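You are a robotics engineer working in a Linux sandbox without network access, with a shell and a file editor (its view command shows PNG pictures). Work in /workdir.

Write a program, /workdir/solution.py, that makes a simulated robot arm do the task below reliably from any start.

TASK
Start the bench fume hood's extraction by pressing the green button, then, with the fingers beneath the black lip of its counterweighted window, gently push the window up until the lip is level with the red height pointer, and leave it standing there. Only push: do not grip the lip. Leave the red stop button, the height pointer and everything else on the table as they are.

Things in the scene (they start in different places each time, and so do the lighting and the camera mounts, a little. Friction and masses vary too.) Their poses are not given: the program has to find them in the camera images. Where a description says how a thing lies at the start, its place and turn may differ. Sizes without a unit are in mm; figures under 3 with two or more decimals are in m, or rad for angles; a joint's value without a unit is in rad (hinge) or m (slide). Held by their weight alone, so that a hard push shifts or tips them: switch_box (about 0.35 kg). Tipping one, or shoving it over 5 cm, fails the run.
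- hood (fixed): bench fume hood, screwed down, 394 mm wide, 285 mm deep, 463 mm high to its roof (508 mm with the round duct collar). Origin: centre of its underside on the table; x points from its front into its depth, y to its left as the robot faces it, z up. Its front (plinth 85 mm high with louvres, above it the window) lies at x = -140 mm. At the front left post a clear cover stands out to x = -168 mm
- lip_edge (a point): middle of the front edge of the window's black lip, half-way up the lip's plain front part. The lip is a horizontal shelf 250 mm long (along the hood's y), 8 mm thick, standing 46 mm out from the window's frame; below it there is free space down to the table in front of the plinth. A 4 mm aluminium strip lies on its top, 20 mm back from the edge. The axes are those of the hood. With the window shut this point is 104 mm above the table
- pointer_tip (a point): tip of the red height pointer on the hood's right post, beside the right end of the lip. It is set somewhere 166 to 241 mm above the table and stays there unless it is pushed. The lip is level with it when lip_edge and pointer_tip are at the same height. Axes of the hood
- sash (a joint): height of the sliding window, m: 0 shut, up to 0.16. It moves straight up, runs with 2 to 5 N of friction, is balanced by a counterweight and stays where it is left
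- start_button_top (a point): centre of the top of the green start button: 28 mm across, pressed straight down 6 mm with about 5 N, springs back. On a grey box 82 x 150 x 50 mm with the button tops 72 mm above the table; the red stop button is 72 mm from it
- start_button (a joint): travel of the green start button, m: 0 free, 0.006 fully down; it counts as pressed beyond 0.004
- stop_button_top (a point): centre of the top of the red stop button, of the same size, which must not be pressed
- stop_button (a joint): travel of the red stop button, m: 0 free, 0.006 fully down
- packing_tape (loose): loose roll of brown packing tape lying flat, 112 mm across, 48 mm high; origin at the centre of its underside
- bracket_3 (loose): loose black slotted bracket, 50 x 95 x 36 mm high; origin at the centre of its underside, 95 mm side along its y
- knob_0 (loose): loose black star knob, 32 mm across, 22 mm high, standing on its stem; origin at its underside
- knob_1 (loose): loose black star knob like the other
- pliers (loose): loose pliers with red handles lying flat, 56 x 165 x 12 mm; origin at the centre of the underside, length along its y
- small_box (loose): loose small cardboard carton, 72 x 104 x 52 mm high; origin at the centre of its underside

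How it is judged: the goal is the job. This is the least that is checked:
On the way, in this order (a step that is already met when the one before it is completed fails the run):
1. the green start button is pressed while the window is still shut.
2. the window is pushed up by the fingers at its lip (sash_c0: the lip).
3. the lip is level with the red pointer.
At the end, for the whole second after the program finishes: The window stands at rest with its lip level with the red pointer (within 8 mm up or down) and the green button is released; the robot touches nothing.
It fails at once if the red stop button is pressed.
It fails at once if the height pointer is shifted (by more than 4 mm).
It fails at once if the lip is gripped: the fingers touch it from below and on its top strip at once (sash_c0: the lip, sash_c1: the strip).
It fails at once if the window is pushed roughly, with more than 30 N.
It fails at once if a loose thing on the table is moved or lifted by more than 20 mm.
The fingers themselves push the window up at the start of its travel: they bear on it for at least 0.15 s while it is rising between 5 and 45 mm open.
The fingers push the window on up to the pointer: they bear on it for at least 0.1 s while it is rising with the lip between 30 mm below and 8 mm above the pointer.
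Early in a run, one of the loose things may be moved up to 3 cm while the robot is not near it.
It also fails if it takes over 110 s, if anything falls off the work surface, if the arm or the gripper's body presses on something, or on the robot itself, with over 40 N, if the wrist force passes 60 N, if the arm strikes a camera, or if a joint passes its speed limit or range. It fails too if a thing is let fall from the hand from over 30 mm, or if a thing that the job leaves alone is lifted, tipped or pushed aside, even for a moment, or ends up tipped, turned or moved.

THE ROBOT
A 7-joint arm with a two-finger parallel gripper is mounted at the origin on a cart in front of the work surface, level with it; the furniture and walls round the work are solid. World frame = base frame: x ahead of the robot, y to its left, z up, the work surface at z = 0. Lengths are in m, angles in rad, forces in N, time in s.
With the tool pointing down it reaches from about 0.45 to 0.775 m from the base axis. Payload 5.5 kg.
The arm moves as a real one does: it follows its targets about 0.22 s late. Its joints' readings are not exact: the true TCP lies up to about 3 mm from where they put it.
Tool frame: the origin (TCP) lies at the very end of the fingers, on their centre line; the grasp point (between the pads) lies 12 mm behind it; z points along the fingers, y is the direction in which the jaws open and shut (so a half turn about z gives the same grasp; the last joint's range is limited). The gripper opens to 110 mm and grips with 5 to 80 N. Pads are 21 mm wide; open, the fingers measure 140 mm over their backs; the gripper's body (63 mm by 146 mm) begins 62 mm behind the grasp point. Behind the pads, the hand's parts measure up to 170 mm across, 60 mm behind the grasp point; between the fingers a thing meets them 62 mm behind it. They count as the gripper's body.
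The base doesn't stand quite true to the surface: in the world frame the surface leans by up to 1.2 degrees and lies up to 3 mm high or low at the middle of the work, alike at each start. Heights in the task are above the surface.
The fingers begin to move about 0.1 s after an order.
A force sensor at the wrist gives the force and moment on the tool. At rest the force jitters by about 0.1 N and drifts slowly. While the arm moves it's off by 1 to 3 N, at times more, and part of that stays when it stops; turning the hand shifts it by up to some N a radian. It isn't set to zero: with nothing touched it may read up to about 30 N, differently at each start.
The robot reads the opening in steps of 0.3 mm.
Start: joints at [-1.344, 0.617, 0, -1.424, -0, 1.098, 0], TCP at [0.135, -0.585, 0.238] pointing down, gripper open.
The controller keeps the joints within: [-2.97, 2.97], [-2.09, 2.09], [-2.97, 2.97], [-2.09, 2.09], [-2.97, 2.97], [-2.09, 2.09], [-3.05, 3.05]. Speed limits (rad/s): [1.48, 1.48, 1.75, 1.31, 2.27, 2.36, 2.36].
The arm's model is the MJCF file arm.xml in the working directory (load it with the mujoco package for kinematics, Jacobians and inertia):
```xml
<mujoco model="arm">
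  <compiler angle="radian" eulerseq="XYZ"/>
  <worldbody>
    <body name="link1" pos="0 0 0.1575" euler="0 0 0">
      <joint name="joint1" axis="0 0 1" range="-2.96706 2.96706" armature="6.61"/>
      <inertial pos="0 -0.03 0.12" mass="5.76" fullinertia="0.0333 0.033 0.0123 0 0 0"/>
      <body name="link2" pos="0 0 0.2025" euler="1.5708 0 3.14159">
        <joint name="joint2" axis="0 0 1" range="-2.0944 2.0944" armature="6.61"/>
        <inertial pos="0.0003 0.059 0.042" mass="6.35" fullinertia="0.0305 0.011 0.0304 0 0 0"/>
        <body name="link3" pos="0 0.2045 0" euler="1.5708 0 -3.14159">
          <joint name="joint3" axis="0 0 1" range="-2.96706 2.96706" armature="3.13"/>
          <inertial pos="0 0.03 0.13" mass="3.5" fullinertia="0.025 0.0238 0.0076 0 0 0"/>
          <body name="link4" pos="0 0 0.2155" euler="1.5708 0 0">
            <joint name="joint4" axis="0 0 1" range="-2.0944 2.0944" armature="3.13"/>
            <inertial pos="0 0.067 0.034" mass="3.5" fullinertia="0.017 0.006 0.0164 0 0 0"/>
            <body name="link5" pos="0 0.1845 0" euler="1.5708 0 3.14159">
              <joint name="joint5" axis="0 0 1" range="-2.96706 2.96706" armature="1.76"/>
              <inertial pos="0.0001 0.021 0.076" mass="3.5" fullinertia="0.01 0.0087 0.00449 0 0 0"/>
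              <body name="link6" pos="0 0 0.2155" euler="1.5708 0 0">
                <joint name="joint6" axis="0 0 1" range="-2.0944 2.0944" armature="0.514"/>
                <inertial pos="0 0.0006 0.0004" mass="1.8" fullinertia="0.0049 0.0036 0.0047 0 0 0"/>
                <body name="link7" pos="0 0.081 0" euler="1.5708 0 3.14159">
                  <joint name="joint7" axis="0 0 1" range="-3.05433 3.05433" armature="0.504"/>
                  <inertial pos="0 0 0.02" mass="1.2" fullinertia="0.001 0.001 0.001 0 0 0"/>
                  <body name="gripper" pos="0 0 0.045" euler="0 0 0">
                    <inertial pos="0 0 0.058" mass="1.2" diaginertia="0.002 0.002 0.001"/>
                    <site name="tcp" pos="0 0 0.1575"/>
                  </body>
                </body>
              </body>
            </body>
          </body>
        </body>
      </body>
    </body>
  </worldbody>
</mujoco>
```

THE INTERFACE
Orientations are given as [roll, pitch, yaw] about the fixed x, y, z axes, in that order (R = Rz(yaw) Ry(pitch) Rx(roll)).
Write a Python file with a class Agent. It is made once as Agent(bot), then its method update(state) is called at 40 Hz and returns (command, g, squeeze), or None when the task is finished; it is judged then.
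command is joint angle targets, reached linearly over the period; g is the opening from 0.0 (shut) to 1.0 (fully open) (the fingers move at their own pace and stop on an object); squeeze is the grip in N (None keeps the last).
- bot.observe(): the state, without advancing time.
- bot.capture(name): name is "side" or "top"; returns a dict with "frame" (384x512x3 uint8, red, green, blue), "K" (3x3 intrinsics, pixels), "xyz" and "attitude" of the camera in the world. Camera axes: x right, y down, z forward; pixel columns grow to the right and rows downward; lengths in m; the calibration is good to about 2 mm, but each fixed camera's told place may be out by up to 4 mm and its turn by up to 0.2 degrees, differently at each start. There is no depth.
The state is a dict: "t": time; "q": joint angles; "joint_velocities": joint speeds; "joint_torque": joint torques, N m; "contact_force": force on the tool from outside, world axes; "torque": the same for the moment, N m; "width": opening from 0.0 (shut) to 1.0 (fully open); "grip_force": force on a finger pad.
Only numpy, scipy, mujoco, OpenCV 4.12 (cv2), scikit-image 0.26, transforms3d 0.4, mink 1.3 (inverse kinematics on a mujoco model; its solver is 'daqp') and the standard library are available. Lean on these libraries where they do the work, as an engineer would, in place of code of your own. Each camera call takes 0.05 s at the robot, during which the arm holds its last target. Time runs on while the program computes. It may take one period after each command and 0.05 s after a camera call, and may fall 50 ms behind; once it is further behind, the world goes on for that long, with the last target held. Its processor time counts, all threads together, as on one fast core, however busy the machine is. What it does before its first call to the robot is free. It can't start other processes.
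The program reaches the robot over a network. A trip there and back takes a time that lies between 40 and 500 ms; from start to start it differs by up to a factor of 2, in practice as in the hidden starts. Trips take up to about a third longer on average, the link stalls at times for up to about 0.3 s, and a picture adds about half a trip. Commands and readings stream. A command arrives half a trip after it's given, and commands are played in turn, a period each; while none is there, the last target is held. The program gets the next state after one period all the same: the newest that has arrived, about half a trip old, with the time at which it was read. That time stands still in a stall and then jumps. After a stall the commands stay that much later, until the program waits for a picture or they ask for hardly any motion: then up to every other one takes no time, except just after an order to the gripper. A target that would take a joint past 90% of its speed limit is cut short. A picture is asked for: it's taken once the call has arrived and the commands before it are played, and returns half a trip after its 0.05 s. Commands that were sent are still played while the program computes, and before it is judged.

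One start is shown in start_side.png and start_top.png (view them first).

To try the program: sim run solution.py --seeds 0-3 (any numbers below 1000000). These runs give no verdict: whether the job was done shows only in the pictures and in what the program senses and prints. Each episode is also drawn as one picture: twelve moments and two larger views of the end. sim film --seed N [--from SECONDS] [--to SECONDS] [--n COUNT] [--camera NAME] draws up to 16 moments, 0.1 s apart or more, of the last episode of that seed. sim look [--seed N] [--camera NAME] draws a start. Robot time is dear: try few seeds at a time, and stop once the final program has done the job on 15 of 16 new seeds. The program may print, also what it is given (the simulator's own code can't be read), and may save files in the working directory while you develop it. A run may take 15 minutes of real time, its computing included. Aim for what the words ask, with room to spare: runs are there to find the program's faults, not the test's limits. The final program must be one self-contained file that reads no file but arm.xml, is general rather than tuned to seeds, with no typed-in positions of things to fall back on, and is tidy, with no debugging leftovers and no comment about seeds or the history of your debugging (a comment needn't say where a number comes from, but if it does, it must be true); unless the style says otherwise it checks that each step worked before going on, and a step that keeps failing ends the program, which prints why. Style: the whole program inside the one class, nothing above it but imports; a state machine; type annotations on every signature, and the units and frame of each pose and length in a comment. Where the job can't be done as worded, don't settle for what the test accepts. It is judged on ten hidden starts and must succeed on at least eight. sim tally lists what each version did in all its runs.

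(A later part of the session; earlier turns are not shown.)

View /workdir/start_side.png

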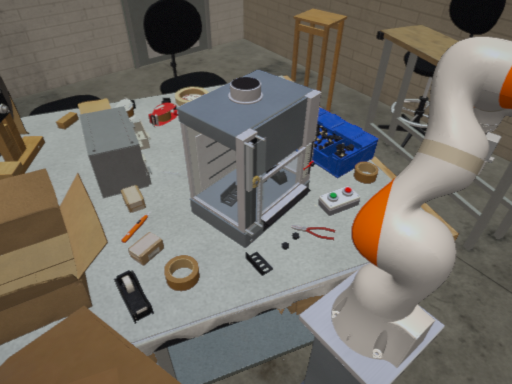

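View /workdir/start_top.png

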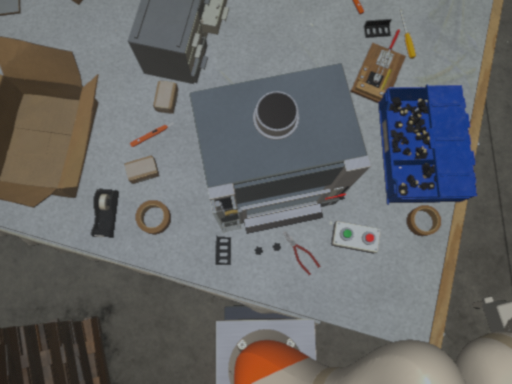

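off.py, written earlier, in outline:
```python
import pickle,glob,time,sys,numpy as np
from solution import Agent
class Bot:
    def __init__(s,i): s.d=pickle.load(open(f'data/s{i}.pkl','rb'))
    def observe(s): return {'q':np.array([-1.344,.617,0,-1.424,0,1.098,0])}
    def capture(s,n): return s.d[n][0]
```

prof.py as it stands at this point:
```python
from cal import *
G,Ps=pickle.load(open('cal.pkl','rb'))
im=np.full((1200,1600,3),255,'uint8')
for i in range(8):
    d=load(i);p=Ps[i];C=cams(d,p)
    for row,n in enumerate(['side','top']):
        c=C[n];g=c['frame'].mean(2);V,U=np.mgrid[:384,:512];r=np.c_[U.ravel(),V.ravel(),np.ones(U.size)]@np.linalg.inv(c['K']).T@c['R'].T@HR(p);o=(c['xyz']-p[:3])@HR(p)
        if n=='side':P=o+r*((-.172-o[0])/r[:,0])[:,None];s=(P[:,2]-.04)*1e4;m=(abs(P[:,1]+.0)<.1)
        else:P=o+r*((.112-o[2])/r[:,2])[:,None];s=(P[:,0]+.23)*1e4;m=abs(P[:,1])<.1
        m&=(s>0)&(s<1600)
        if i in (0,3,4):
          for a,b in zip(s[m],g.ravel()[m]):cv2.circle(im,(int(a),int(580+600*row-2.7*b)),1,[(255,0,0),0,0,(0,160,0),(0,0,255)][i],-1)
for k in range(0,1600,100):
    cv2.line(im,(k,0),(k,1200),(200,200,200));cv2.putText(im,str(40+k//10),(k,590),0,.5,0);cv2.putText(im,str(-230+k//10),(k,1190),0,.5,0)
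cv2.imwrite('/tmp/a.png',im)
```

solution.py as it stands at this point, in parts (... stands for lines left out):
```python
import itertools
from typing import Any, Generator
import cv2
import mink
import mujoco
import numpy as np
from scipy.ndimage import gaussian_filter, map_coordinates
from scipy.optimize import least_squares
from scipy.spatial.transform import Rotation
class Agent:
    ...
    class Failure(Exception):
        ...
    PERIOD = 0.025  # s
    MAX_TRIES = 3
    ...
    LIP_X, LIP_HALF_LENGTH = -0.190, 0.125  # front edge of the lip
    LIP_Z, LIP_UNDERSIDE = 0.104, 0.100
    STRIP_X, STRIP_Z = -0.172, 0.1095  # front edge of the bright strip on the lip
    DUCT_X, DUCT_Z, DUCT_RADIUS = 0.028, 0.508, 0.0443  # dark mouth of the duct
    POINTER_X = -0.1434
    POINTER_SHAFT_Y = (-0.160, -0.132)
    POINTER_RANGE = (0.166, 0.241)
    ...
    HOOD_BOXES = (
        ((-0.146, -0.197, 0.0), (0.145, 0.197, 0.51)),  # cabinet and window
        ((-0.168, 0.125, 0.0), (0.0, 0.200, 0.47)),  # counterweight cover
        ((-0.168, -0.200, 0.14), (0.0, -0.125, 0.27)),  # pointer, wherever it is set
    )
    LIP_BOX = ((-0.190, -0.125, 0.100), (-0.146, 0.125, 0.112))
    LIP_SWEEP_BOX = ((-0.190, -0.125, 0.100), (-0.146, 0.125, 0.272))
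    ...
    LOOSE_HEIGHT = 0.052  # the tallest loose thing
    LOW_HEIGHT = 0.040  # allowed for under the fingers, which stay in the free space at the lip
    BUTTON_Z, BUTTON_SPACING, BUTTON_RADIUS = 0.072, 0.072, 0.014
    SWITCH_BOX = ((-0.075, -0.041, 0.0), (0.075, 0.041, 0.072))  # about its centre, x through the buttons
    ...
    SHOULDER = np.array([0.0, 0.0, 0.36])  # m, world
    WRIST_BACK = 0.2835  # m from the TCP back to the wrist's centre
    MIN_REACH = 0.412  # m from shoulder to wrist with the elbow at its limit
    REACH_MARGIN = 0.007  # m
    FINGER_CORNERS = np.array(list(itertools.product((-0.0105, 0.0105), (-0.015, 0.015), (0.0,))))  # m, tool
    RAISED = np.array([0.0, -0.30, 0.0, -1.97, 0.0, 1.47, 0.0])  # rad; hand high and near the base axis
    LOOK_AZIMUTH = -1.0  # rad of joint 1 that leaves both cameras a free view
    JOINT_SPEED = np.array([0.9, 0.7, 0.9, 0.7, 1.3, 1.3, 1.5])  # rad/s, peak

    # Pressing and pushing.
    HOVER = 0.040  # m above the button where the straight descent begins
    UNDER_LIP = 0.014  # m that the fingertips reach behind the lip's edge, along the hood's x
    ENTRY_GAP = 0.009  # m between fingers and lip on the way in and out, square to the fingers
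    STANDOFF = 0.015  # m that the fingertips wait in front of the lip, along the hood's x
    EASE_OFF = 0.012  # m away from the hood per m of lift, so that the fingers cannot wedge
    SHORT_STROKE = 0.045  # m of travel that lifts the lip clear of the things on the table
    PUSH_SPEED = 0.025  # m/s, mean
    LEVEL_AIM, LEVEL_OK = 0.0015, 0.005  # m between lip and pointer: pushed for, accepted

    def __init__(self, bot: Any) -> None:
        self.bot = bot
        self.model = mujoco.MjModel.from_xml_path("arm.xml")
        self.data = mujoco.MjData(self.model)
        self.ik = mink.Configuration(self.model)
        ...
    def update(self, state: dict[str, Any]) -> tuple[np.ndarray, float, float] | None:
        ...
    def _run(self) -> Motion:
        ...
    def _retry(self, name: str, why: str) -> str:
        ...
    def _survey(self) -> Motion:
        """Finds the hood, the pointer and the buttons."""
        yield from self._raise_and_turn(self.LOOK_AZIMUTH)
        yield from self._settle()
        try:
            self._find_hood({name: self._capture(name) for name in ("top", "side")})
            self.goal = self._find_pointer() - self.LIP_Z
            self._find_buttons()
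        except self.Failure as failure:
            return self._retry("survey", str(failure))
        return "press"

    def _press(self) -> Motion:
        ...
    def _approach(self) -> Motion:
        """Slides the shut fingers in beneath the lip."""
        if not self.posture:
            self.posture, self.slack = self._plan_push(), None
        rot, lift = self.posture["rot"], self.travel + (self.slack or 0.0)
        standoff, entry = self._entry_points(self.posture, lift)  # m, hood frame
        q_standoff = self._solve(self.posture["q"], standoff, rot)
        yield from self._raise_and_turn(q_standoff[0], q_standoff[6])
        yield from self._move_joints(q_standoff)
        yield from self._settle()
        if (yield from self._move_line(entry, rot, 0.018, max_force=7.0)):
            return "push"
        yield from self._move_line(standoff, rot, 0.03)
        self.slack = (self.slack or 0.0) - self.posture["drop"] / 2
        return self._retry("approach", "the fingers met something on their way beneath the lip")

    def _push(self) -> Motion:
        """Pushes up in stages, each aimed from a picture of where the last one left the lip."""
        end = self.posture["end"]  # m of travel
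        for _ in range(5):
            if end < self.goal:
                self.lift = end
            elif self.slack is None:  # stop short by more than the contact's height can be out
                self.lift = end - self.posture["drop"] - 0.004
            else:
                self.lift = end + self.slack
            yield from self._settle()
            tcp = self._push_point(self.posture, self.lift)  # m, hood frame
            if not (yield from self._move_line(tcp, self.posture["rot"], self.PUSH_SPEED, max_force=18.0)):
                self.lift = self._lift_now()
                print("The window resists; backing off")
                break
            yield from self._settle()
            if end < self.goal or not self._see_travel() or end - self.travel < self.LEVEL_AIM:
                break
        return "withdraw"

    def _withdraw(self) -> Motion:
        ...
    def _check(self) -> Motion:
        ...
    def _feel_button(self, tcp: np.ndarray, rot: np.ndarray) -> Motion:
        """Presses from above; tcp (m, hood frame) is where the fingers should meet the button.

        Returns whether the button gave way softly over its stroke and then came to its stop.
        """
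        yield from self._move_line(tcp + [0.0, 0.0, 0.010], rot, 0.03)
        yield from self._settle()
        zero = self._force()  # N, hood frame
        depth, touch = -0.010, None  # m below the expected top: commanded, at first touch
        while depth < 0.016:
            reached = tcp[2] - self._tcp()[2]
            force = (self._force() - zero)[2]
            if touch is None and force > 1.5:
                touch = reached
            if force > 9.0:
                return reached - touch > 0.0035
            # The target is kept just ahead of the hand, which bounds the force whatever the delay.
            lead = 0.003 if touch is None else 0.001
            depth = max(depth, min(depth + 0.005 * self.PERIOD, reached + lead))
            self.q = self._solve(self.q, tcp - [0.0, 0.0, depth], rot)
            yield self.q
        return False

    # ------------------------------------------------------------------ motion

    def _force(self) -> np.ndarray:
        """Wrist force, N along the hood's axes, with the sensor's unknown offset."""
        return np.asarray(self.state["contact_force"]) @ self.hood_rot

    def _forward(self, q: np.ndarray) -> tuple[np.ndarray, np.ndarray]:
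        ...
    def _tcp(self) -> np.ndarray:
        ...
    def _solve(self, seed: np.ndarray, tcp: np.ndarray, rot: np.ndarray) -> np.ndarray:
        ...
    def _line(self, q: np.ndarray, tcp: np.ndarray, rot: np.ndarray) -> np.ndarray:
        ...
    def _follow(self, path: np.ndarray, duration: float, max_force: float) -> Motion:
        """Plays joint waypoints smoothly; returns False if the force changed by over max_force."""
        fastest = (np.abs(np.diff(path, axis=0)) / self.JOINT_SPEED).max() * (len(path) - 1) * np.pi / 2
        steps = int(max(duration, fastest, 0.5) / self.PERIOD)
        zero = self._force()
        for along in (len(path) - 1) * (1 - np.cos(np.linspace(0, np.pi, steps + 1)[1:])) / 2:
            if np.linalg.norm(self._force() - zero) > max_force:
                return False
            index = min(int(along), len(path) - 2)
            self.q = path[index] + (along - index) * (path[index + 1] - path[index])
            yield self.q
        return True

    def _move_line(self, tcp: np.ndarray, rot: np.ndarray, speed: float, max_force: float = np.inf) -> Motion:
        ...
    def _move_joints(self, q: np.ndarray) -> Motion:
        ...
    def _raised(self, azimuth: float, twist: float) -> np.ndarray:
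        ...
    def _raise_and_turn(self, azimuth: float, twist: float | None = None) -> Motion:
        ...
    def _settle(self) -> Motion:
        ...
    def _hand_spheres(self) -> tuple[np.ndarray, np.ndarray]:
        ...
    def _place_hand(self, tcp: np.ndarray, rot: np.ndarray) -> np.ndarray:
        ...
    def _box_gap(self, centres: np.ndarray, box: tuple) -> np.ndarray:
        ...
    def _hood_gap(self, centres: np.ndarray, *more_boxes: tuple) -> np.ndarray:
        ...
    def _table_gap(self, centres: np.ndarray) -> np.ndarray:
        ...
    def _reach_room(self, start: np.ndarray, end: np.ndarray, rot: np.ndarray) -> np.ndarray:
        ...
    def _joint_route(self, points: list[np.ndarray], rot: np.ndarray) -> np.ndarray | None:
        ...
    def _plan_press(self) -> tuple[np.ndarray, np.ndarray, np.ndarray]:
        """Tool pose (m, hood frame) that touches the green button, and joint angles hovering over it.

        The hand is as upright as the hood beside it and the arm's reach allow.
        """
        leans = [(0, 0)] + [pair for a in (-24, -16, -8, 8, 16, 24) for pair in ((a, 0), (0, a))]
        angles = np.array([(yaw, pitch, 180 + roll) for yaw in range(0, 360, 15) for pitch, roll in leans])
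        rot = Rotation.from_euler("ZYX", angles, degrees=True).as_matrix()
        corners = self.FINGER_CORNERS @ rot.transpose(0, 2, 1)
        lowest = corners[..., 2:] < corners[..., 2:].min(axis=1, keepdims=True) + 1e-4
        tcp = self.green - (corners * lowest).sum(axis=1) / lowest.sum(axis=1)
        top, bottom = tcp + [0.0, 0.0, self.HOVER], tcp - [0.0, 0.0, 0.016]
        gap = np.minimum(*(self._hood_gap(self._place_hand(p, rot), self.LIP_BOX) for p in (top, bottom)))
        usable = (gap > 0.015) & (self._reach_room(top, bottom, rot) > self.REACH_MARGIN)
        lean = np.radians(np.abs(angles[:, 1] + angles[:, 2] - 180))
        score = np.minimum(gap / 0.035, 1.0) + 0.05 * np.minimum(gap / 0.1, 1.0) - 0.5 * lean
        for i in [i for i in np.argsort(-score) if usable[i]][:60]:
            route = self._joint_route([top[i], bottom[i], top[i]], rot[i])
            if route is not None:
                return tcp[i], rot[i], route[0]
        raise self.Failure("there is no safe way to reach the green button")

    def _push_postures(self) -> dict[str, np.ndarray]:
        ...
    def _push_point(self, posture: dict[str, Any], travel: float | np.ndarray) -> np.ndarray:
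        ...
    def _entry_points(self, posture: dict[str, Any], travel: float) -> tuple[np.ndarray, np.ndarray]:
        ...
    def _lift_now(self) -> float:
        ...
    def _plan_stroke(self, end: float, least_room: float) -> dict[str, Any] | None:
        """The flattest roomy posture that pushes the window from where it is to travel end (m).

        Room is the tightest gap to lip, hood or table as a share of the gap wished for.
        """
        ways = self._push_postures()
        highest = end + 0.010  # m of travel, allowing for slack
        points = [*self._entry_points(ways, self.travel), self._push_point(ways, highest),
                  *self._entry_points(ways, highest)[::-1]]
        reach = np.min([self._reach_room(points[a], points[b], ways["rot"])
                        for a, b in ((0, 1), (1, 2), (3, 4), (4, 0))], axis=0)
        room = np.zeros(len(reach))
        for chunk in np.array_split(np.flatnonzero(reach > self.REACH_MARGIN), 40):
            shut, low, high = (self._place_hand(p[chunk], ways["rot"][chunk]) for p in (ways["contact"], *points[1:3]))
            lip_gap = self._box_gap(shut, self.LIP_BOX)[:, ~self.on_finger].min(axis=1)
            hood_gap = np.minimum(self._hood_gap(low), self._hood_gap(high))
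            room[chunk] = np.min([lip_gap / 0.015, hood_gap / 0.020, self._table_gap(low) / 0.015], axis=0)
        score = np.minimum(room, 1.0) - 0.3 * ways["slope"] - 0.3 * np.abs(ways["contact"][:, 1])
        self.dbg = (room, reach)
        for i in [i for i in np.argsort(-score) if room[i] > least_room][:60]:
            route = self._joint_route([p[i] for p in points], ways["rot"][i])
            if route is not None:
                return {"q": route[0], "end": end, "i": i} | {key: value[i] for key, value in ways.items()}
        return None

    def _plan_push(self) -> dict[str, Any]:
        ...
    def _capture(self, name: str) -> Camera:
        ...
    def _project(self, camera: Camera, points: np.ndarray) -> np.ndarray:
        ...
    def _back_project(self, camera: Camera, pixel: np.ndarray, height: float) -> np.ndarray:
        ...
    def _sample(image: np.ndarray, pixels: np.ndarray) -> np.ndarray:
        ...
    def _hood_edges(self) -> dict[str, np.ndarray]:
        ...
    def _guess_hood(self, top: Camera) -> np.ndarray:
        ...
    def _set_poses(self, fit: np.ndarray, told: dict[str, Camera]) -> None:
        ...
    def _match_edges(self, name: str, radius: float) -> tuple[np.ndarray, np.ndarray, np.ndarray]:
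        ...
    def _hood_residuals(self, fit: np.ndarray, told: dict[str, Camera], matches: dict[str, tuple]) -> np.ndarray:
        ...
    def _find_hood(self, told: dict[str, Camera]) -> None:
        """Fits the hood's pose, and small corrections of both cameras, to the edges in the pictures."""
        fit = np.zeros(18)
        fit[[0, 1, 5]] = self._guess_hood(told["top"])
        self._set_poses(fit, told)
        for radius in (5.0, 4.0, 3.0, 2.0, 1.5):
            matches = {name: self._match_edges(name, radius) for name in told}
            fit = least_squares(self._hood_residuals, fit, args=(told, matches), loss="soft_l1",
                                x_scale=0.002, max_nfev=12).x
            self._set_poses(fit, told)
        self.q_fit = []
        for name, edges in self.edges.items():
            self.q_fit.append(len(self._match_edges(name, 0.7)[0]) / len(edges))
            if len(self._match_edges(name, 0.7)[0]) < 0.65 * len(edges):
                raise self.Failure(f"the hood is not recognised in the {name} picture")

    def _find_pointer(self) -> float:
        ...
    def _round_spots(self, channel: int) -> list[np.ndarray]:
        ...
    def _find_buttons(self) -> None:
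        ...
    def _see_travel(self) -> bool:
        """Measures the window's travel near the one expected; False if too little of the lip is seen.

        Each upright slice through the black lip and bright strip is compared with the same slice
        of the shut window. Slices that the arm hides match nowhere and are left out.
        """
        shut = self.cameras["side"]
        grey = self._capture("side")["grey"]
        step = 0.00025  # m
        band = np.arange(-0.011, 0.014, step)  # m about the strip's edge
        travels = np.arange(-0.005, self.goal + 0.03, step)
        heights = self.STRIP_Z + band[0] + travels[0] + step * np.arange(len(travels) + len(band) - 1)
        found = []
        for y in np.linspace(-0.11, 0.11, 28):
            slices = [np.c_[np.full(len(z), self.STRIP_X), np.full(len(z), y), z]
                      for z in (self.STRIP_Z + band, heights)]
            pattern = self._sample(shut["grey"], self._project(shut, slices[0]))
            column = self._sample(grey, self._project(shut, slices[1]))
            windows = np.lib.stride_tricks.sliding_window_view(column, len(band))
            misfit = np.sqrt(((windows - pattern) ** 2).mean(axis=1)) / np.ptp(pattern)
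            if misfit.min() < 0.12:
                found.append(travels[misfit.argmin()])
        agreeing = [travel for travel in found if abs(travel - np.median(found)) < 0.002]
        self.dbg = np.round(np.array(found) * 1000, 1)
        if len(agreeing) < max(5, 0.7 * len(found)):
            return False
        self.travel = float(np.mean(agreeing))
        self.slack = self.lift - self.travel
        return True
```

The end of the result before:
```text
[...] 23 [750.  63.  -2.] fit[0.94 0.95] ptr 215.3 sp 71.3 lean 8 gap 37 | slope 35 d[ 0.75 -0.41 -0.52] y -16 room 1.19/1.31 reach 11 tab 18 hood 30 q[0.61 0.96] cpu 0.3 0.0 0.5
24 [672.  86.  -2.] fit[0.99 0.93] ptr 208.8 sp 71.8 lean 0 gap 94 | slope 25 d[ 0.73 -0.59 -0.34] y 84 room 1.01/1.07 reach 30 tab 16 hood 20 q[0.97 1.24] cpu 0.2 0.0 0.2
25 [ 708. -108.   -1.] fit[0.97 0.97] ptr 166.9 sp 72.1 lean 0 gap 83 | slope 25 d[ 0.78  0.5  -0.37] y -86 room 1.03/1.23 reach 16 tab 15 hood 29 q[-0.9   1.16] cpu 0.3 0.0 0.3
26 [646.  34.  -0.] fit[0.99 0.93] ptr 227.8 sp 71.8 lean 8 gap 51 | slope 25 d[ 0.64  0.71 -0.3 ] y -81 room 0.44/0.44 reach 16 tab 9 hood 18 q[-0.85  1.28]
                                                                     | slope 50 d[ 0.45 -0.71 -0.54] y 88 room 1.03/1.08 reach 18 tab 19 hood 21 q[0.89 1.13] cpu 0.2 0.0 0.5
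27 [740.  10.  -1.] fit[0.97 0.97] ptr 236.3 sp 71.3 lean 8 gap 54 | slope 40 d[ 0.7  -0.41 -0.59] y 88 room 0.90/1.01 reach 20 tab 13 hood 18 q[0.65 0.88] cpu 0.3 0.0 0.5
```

```bash
cd /workdir; cat > wrap.txt <<'E'

import pickle, os, time
_Base = Agent
class Agent(_Base):
    def __init__(s, bot):
        s.log=[]; s.shots=[]; s.name='-'
        super().__init__(bot)
        for n in ('survey','press','approach','push','withdraw','check'):
            def mk(n,f):
                def g():
                    s.name=n; print(f"{s.state['t']:.1f} {n}", end='; '); return (yield from f())
                return g
            setattr(s,'_'+n,mk(n,getattr(s,'_'+n)))
    def _capture(s,n):
        c=super()._capture(n); s.shots.append((s.state['t'],n,c['rgb'].astype('uint8'))); return c
    def _plan_push(s):
        p=super()._plan_push(); print(f"\n  hood {np.round(s.hood_pos*1e3)} goal {s.goal*1e3:.1f} end {p['end']*1e3:.0f} slope {np.degrees(p['slope']):.0f} d {np.round(p['rot'][:,2],2)} y {p['contact'][1]*1e3:.0f}"); return p
    def _see_travel(s):
        r=super()._see_travel(); print(f"\n  see {r} lift {s.lift*1e3:.1f} travel {s.travel*1e3:.1f}", end=' ')
        if hasattr(s,'dbg'): print(f"n {len(s.dbg)} sd {np.std(s.dbg) if len(s.dbg) else 0:.2f}", end=' ')
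        return r
    def update(s, st):
        r=super().update(st)
        s.log.append((st['t'],s.name,np.array(st['q']),s.q.copy(),np.array(st['contact_force'])))
        if r is None:
            fn=f'logs/{time.time():.2f}_{os.getpid()}.pkl'; print(fn)
            pickle.dump(dict(log=s.log,shots=s.shots,pos=s.hood_pos,rot=s.hood_rot,green=s.green,goal=s.goal),open(fn,'wb'))
        return r
E
mkdir -p logs; cat > dev.sh <<'E'
cat solution.py wrap.txt > dev.py; sim run dev.py --seeds $1 | tee run.log
awk '/^seed [0-9]+: /{s=$2+0} match($0,/logs\/[0-9._]+pkl/){system("mv " substr($0,RSTART,RLENGTH) " logs/s" s ".pkl")}' run.log
E
bash dev.sh 0-1
```

```text
seed 0: ran (62.02 s, 0.38 s of it while the program computed)
  peaks (forces smoothed over 0.04 s; joint_speed as a share of its limit): {'wrist_N': 32.26, 'joint_speed': 0.63}
  printed:
    0.0 survey; 3.9 press; 17.0 approach; 
      hood [727. -14.  -1.] goal 123.4 end 123 slope 20 d [ 0.88 -0.36 -0.32] y 87
    27.8 push; 
      see False lift 109.9 travel 0.0 n 0 sd 0.00 34.1 withdraw; 41.1 check; 
      see True lift 109.9 travel 110.3 n 28 sd 0.16 Trying again: the lip stands 13.2 mm below the pointer
    41.9 approach; 50.4 push; 
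      see False lift 123.0 travel 110.3 n 0 sd 0.00 52.6 withdraw; 59.5 check; 
      see True lift 123.0 travel 123.5 n 28 sd 0.20 Done: window open 123.5 mm, lip +0.1 mm from the pointer
    logs/1799221196.98_1696.pkl
seed 1: ran (41.38 s, 0.52 s of it while the program computed)
  peaks (forces smoothed over 0.04 s; joint_speed as a share of its limit): {'wrist_N': 27.79, 'joint_speed': 0.63}
  printed:
    0.0 survey; 3.8 press; 16.8 approach; 
      hood [746.  10.  -2.] goal 85.6 end 86 slope 20 d [ 0.88  0.36 -0.32] y -87
    27.7 push; 
      see True lift 72.0 travel 72.5 n 28 sd 0.31 
      see True lift 85.0 travel 85.6 n 28 sd 0.33 33.9 withdraw; 39.0 check; 
      see True lift 85.0 travel 85.1 n 28 sd 0.34 Done: window open 85.1 mm, lip -0.5 mm from the pointer
    logs/1799221163.15_1697.pkl
seed 0 drawn, picture: /workdir/pics/film_31_0.png
seed 1 drawn, picture: /workdir/pics/film_31_1.png
2 run
```

View /workdir/pics/film_31_0.png

```bash
cd /workdir; cat > plot.py <<'E'
import pickle,sys,numpy as np,cv2,mujoco
m=mujoco.MjModel.from_xml_path('arm.xml');d=mujoco.MjData(m)
def get(i):
    L=pickle.load(open(f'logs/s{i}.pkl','rb'))
    def fk(q): d.qpos[:]=q;mujoco.mj_kinematics(m,d);return (d.site_xpos[0]-L['pos'])@L['rot']
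    g=L['log'];return L,np.array([x[0] for x in g]),np.array([x[1] for x in g]),np.array([fk(x[2]) for x in g]),np.array([fk(x[3]) for x in g]),np.array([x[4] for x in g])@L['rot']
if __name__=='__main__':
  ims=[]
  for i in sys.argv[1:]:
    L,t,n,p,c,F=get(i);F=F-F[0];im=np.full((360,1800,3),255,'uint8');X=t*1800/t[-1]
    for f in range(-10,36,5):cv2.line(im,(0,260-7*f),(1800,260-7*f),(220,220,220));cv2.putText(im,str(f),(0,260-7*f),0,.4,0)
    for k,col in enumerate([(0,0,255),(0,160,0),(255,0,0)]):cv2.polylines(im,[np.c_[X,260-7*F[:,k]].astype('i4')],False,col)
    cv2.polylines(im,[np.c_[X,360-1000*p[:,2]].astype('i4')],False,(0,0,0))
    for k in np.flatnonzero(n[1:]!=n[:-1]):cv2.line(im,(int(X[k]),0),(int(X[k]),360),(150,150,150));cv2.putText(im,f'{n[k+1]} {t[k]:.0f}',(int(X[k]),352),0,.45,0)
    cv2.putText(im,i,(30,20),0,.7,0);ims.append(im)
  cv2.imwrite('/tmp/a.png',np.vstack(ims))
E
python plot.py 0 1; python -c "
from plot import *
L,t,n,p,c,F=get(0);k=np.flatnonzero((n=='press')&(p[:,2]<.079))
for j in k[::3]:print(round(t[j],2),(p[j,2]*1e3).round(2),(c[j,2]*1e3).round(2),(F[j]-F[k[0]]).round(1))"
```

View /tmp/a.png

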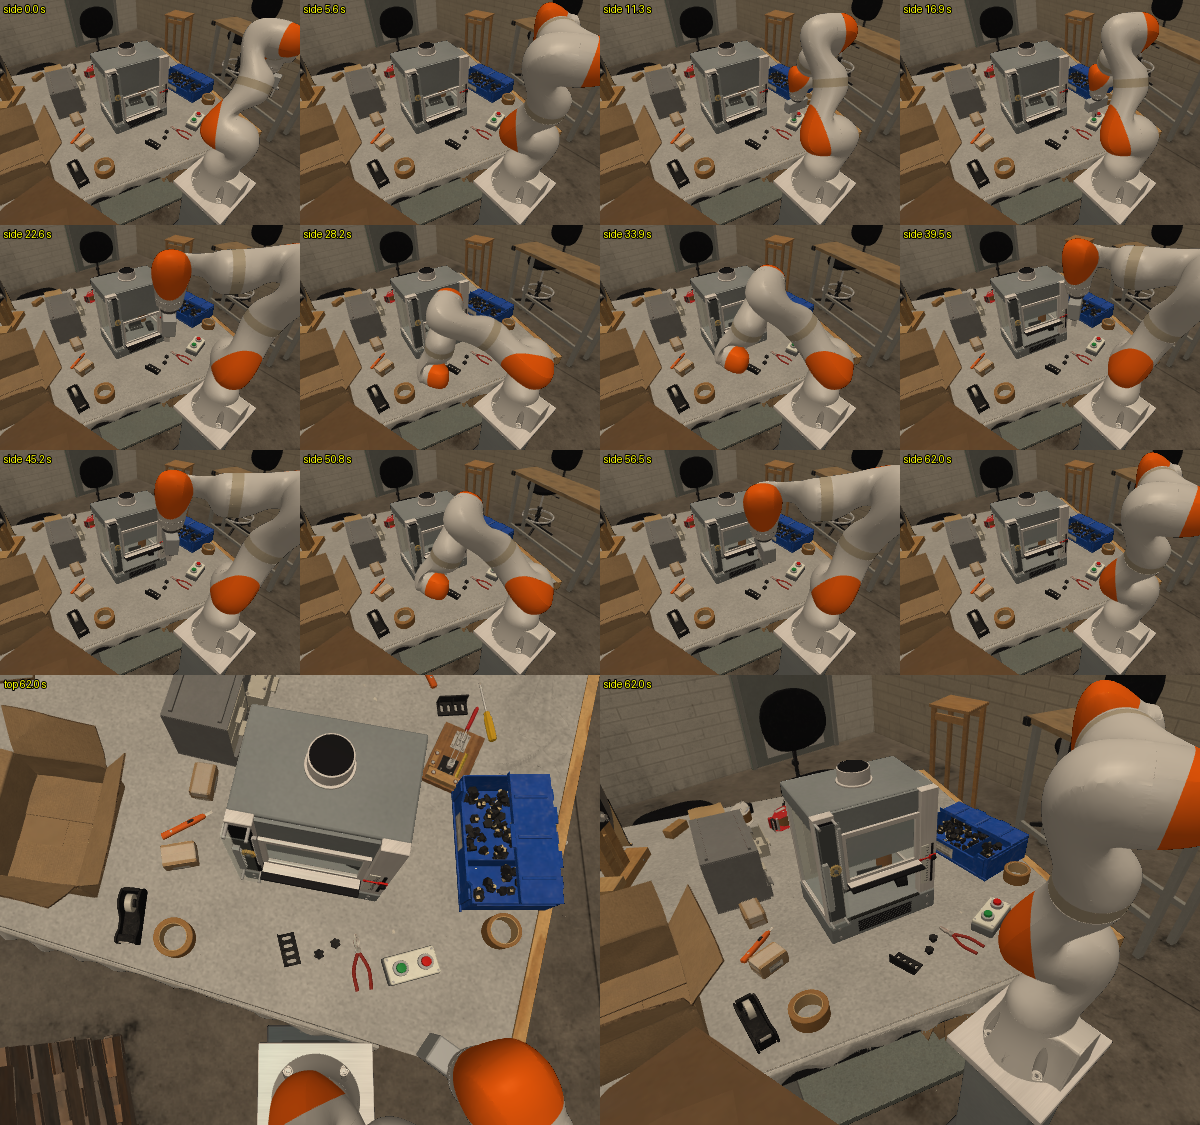

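```text
12.12 78.94 76.75 [0. 0. 0.]
12.18 78.61 76.38 [-0.1  0.  -0.2]
12.28 78.15 76.0 [-0.5  0.2 -0.2]
12.35 77.77 75.63 [-0.4  0.3  0.1]
12.41 77.48 75.25 [-0.7  0.1 -0.1]
12.47 77.19 74.88 [-0.5  0.3  0. ]
12.58 76.65 74.5 [-0.2  0.3  0.1]
12.65 76.28 74.13 [-0.2  0.2  0.1]
12.72 75.9 73.75 [-0.2  0.2  0.1]
12.78 75.65 73.38 [-0.2  0.4 -0.1]
12.88 75.15 73.0 [-0.2  0.1  0.2]
12.94 74.82 72.63 [-0.1 -0.1  0.1]
13.02 74.44 72.25 [ 0.2 -0.2  0. ]
13.09 74.07 71.88 [-0.   0.1  0.3]
13.18 73.65 71.5 [-0.2  0.1  0.3]
13.25 73.27 71.13 [-0.2 -0.1  0. ]
13.32 72.9 70.75 [-0.4 -0.4  0.1]
13.4 72.53 70.37 [-0.6 -0.2  0.2]
13.46 72.23 70.0 [-0.8 -0.   0.2]
13.52 71.91 69.87 [-1.1  0.1  1.7]
13.62 71.42 69.87 [-0.9 -0.2  1.6]
13.68 71.13 69.88 [-0.7 -0.1  2. ]
13.78 70.68 69.68 [-0.7 -0.   2.2]
13.84 70.37 69.37 [-0.8 -0.1  2.3]
13.91 70.17 69.17 [-0.9  0.1  2.7]
13.98 70.04 69.04 [-1.1  0.2  2.8]
14.08 69.91 68.91 [-1.   0.3  2.8]
14.14 69.75 68.75 [-1.1  0.4  2.7]
14.22 69.52 68.52 [-1.1  0.3  2.9]
14.3 69.33 68.33 [-1.2  0.3  3.2]
14.36 69.21 68.21 [-1.2  0.1  3.1]
14.45 69.04 68.04 [-1.1  0.1  3.1]
14.52 68.88 67.88 [-1.1  0.1  3.4]
14.6 68.7 67.7 [-1.1  0.1  3.4]
14.66 68.56 67.56 [-1.2 -0.   3.3]
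14.75 68.37 67.37 [-1.2  0.   3.5]
14.82 68.21 67.21 [-1.2  0.1  3.6]
14.89 68.05 67.05 [-1.1 -0.   3.7]
14.98 67.85 66.85 [-1.1  0.2  3.7]
15.03 67.71 66.71 [-1.1  0.   3.8]
15.12 67.52 66.52 [-1.4  0.1  4.2]
15.2 67.36 66.36 [-1.3 -0.1  4.3]
15.27 67.2 66.2 [-1.3 -0.   4.3]
15.34 67.03 66.03 [-1.3 -0.   4.3]
15.42 66.85 65.85 [-1.2 -0.   4.5]
15.5 66.68 65.68 [-1.3 -0.1  4.6]
15.58 66.52 65.52 [-1.3 -0.2  4.7]
15.65 66.37 65.37 [-1.  -0.1  4.6]
15.72 66.21 65.21 [-1.   0.2  4.9]
15.8 66.04 65.04 [-1.9  0.5  8.9]
15.88 65.94 65.53 [-3.1  0.9 15.1]
15.95 65.84 66.99 [-4.2  1.6 20.7]
16.02 65.75 69.34 [-5.1  1.9 26.1]
16.1 65.66 72.5 [-6.1  2.5 31.4]
16.18 65.67 76.32 [-6.4  2.5 31. ]
16.25 65.91 80.66 [-4.3  1.5 17.4]
16.32 66.64 85.32 [-1.6  0.5  4.3]
16.4 68.27 90.12 [-1.4  0.3  3.2]
16.4 68.27 94.86 [-1.4  0.3  3.2]
16.54 73.49 99.32 [-0.3  0.2 -0.4]
16.62 77.14 103.34 [-0.5 -0.3  0. ]
```

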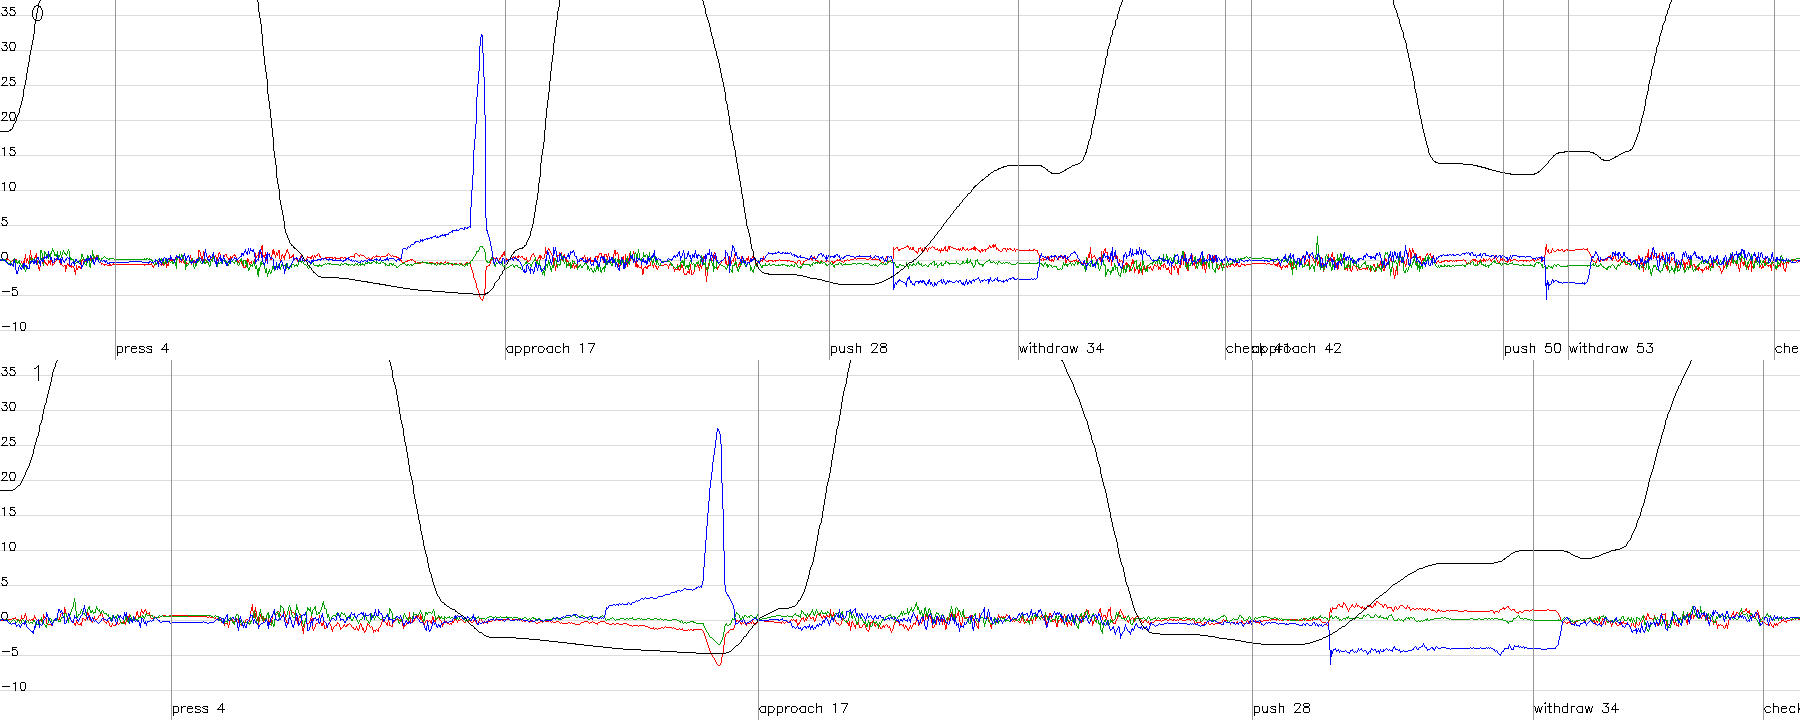

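```bash
cd /workdir; python - <<'E'
s=open('solution.py').read()
def rep(a,b):
    global s
    assert s.count(a)==1,a
    s=s.replace(a,b)
a=s.index('        yield from self._move_line(tcp + [0.0, 0.0, 0.010]');b=s.index('    # ------------------------------------------------------------------ motion')
s=s[:a]+'''        depth, touch = -0.008, None  # m below the expected top: commanded, and at first touch
        yield from self._move_line(tcp - [0.0, 0.0, depth], rot, 0.03)
        yield from self._settle()
        zero = self._force()
        for _ in range(int(25.0 / self.PERIOD)):
            reached = tcp[2] - self._tcp()[2]  # m below the expected top
            force = (self._force() - zero)[2]
            if force < 0.8:
                touch = None
            elif touch is None and force > 1.3:
                touch = reached
            if force > 8.0:
                return reached - touch > 0.0035
            if depth > self.DEEPEST_PRESS:
                break
            # The target is kept just ahead of the hand, which bounds the force whatever the delay.
            lead = 0.0012 if touch is None else 0.0008  # m
            near_stop = touch is not None and depth - touch > 0.005 and force > 3.0
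            speed = 0.0005 if near_stop else 0.004  # m/s
            depth = max(depth, min(depth + speed * self.PERIOD, reached + lead))
            self.q = self._solve(self.q, tcp - [0.0, 0.0, depth], rot)
            yield self.q
        return False

'''+s[b:]
rep("tcp - [0.0, 0.0, 0.016]","tcp - [0.0, 0.0, self.DEEPEST_PRESS]")
rep("    UNDER_LIP =","    DEEPEST_PRESS = 0.014  # m below the button's expected top\n    UNDER_LIP =")
rep("        self.dbg = (room, reach)\n","")
rep(', "i": i}','}')
rep("        self.q_fit = []\n","")
rep("            self.q_fit.append(len(self._match_edges(name, 0.7)[0]) / len(edges))\n","")
rep("        self.dbg = np.round(np.array(found) * 1000, 1)\n","")
rep('''        score = np.minimum(room, 1.0) - 0.3 * ways["slope"] - 0.3 * np.abs(ways["contact"][:, 1])
''','''        in_view = ways["rot"][:, 1, 2] > 0  # a hand from the right does not hide the lip from the side camera
        score = np.minimum(room, 1.0) + 0.1 * in_view - 0.3 * ways["slope"] - 0.3 * np.abs(ways["contact"][:, 1])
''')
rep('''        step = 0.00025  # m
''','''        grey *= np.median((shut["grey"] + 1) / (grey + 1))  # undo any change of exposure
        step = 0.00025  # m
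''')
rep('''        self.slack = self.lift - self.travel
        return True''','''        slack = self.lift - self.travel
        self.slack = slack if abs(slack) < self.MAX_SLACK else None
        return True''')
rep("    LEVEL_AIM,","    MAX_SLACK = 0.02  # m; a lip further than this from the fingers was not lying on them\n    LEVEL_AIM,")
rep('''            if end < self.goal or not self._see_travel() or end - self.travel < self.LEVEL_AIM:
                break''','''            if end < self.goal or not self._see_travel() or self.slack is None:
                break
            if end - self.travel < self.LEVEL_AIM:
                break''')
rep('''        if (yield from self._move_line(entry, rot, 0.018, max_force=7.0)):
            return "push"
''','''        zero = self._force()
        if (yield from self._move_line(entry, rot, 0.018, max_force=8.0)):
            yield from self._settle()
            if np.linalg.norm(self._force() - zero) < 8.0:
                return "push"
''')
rep('''            yield from self._settle()
            tcp = self._push_point''','''            tcp = self._push_point''')
open('solution.py','w').write(s)
E
cat > synth.py <<'E'
import numpy as np,pickle,glob,sys
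from solution import Agent
from off import Bot
from scipy.spatial.transform import Rotation as Ro
np.set_printoptions(suppress=True,linewidth=220,precision=2)
def real(i):
    a=Agent(Bot(i));a._find_hood({n:a._capture(n) for n in ('top','side')});a._find_buttons()
    return a.hood_pos,a.hood_rot,a.hood_pos+a.hood_rot@a.green,a.hood_pos+a.hood_rot@a.red
def go(z):
    k,RL=z;r=np.random.default_rng(k);a=Agent(Bot(0))
    while 1:
        h=RL[r.integers(len(RL))];b=RL[r.integers(len(RL))];j=np.r_[r.uniform(-.015,.015,2),0]
        a.hood_pos=h[0]+np.r_[r.uniform(-.015,.015,2),0];yaw=r.uniform(-.21,.21);a.hood_rot=Ro.from_euler('zxy',[yaw,-.009,.008]).as_matrix()
        a.green,a.red=[(p+j-a.hood_pos)@a.hood_rot for p in b[2:]];a.green[2]=a.red[2]=.072
        if min(np.hypot(max(-.19-p[0],0),max(abs(p[1])-.197,0)) for p in (a.green,a.red))>.04:break
    a.goal=r.uniform(.062,.137);s=f'{k} {np.round(a.hood_pos[:2]*1e3)} {yaw:.2f} g{np.round(a.green[:2]*1e3)} r{np.round(a.red[:2]*1e3)} {a.goal:.3f}';n=0;m=1
    try:
        a._plan_press()
        while a.travel<a.goal:
            p=a._plan_push();n+=1
            for t in np.linspace(a.travel,p['end'],4):
                c=a._place_hand(a._entry_points(p,t)[1][None],p['rot'][None]);m=min(m,a._table_gap(c)[0],a._hood_gap(c)[0])
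            a.travel=p['end']
    except a.Failure as e:return s+' '+str(e)+str(n),0,0
    return s,n,m
if __name__=='__main__':
    from multiprocessing import Pool
    P=Pool(4);RL=P.map(real,range(28));o=P.map(go,[(k,RL) for k in range(300)])
    for s,n,m in o:
        if n==0:print(s)
    print(np.bincount([x[1] for x in o]),np.percentile([x[2]*1e3 for x in o if x[1]],[0,2,5,10,25,50]))
E
OMP_NUM_THREADS=1 OPENBLAS_NUM_THREADS=1 python synth.py
```

```text
17 [642. -32.] -0.05 g[-157.  331.] r[-153.  260.] 0.094 there is no safe way to get the fingers beneath the lip0
28 [618. -65.] -0.07 g[-122.  370.] r[-117.  299.] 0.128 there is no safe way to get the fingers beneath the lip0
41 [642. -41.] -0.06 g[-216.  355.] r[-237.  287.] 0.100 there is no safe way to get the fingers beneath the lip0
99 [660.  38.] 0.03 g[-204.  262.] r[-233.  197.] 0.084 there is no safe way to get the fingers beneath the lip0
130 [643. -16.] -0.02 g[-160.  383.] r[-145.  313.] 0.063 there is no safe way to get the fingers beneath the lip0
228 [625. -44.] -0.08 g[-275.  341.] r[-297.  273.] 0.092 there is no safe way to get the fingers beneath the lip0
232 [625. -56.] -0.09 g[-148.  379.] r[-186.  319.] 0.088 there is no safe way to get the fingers beneath the lip0
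[  7 248  45] [ 5.31  8.31 11.12 12.32 15.72 15.78]
```

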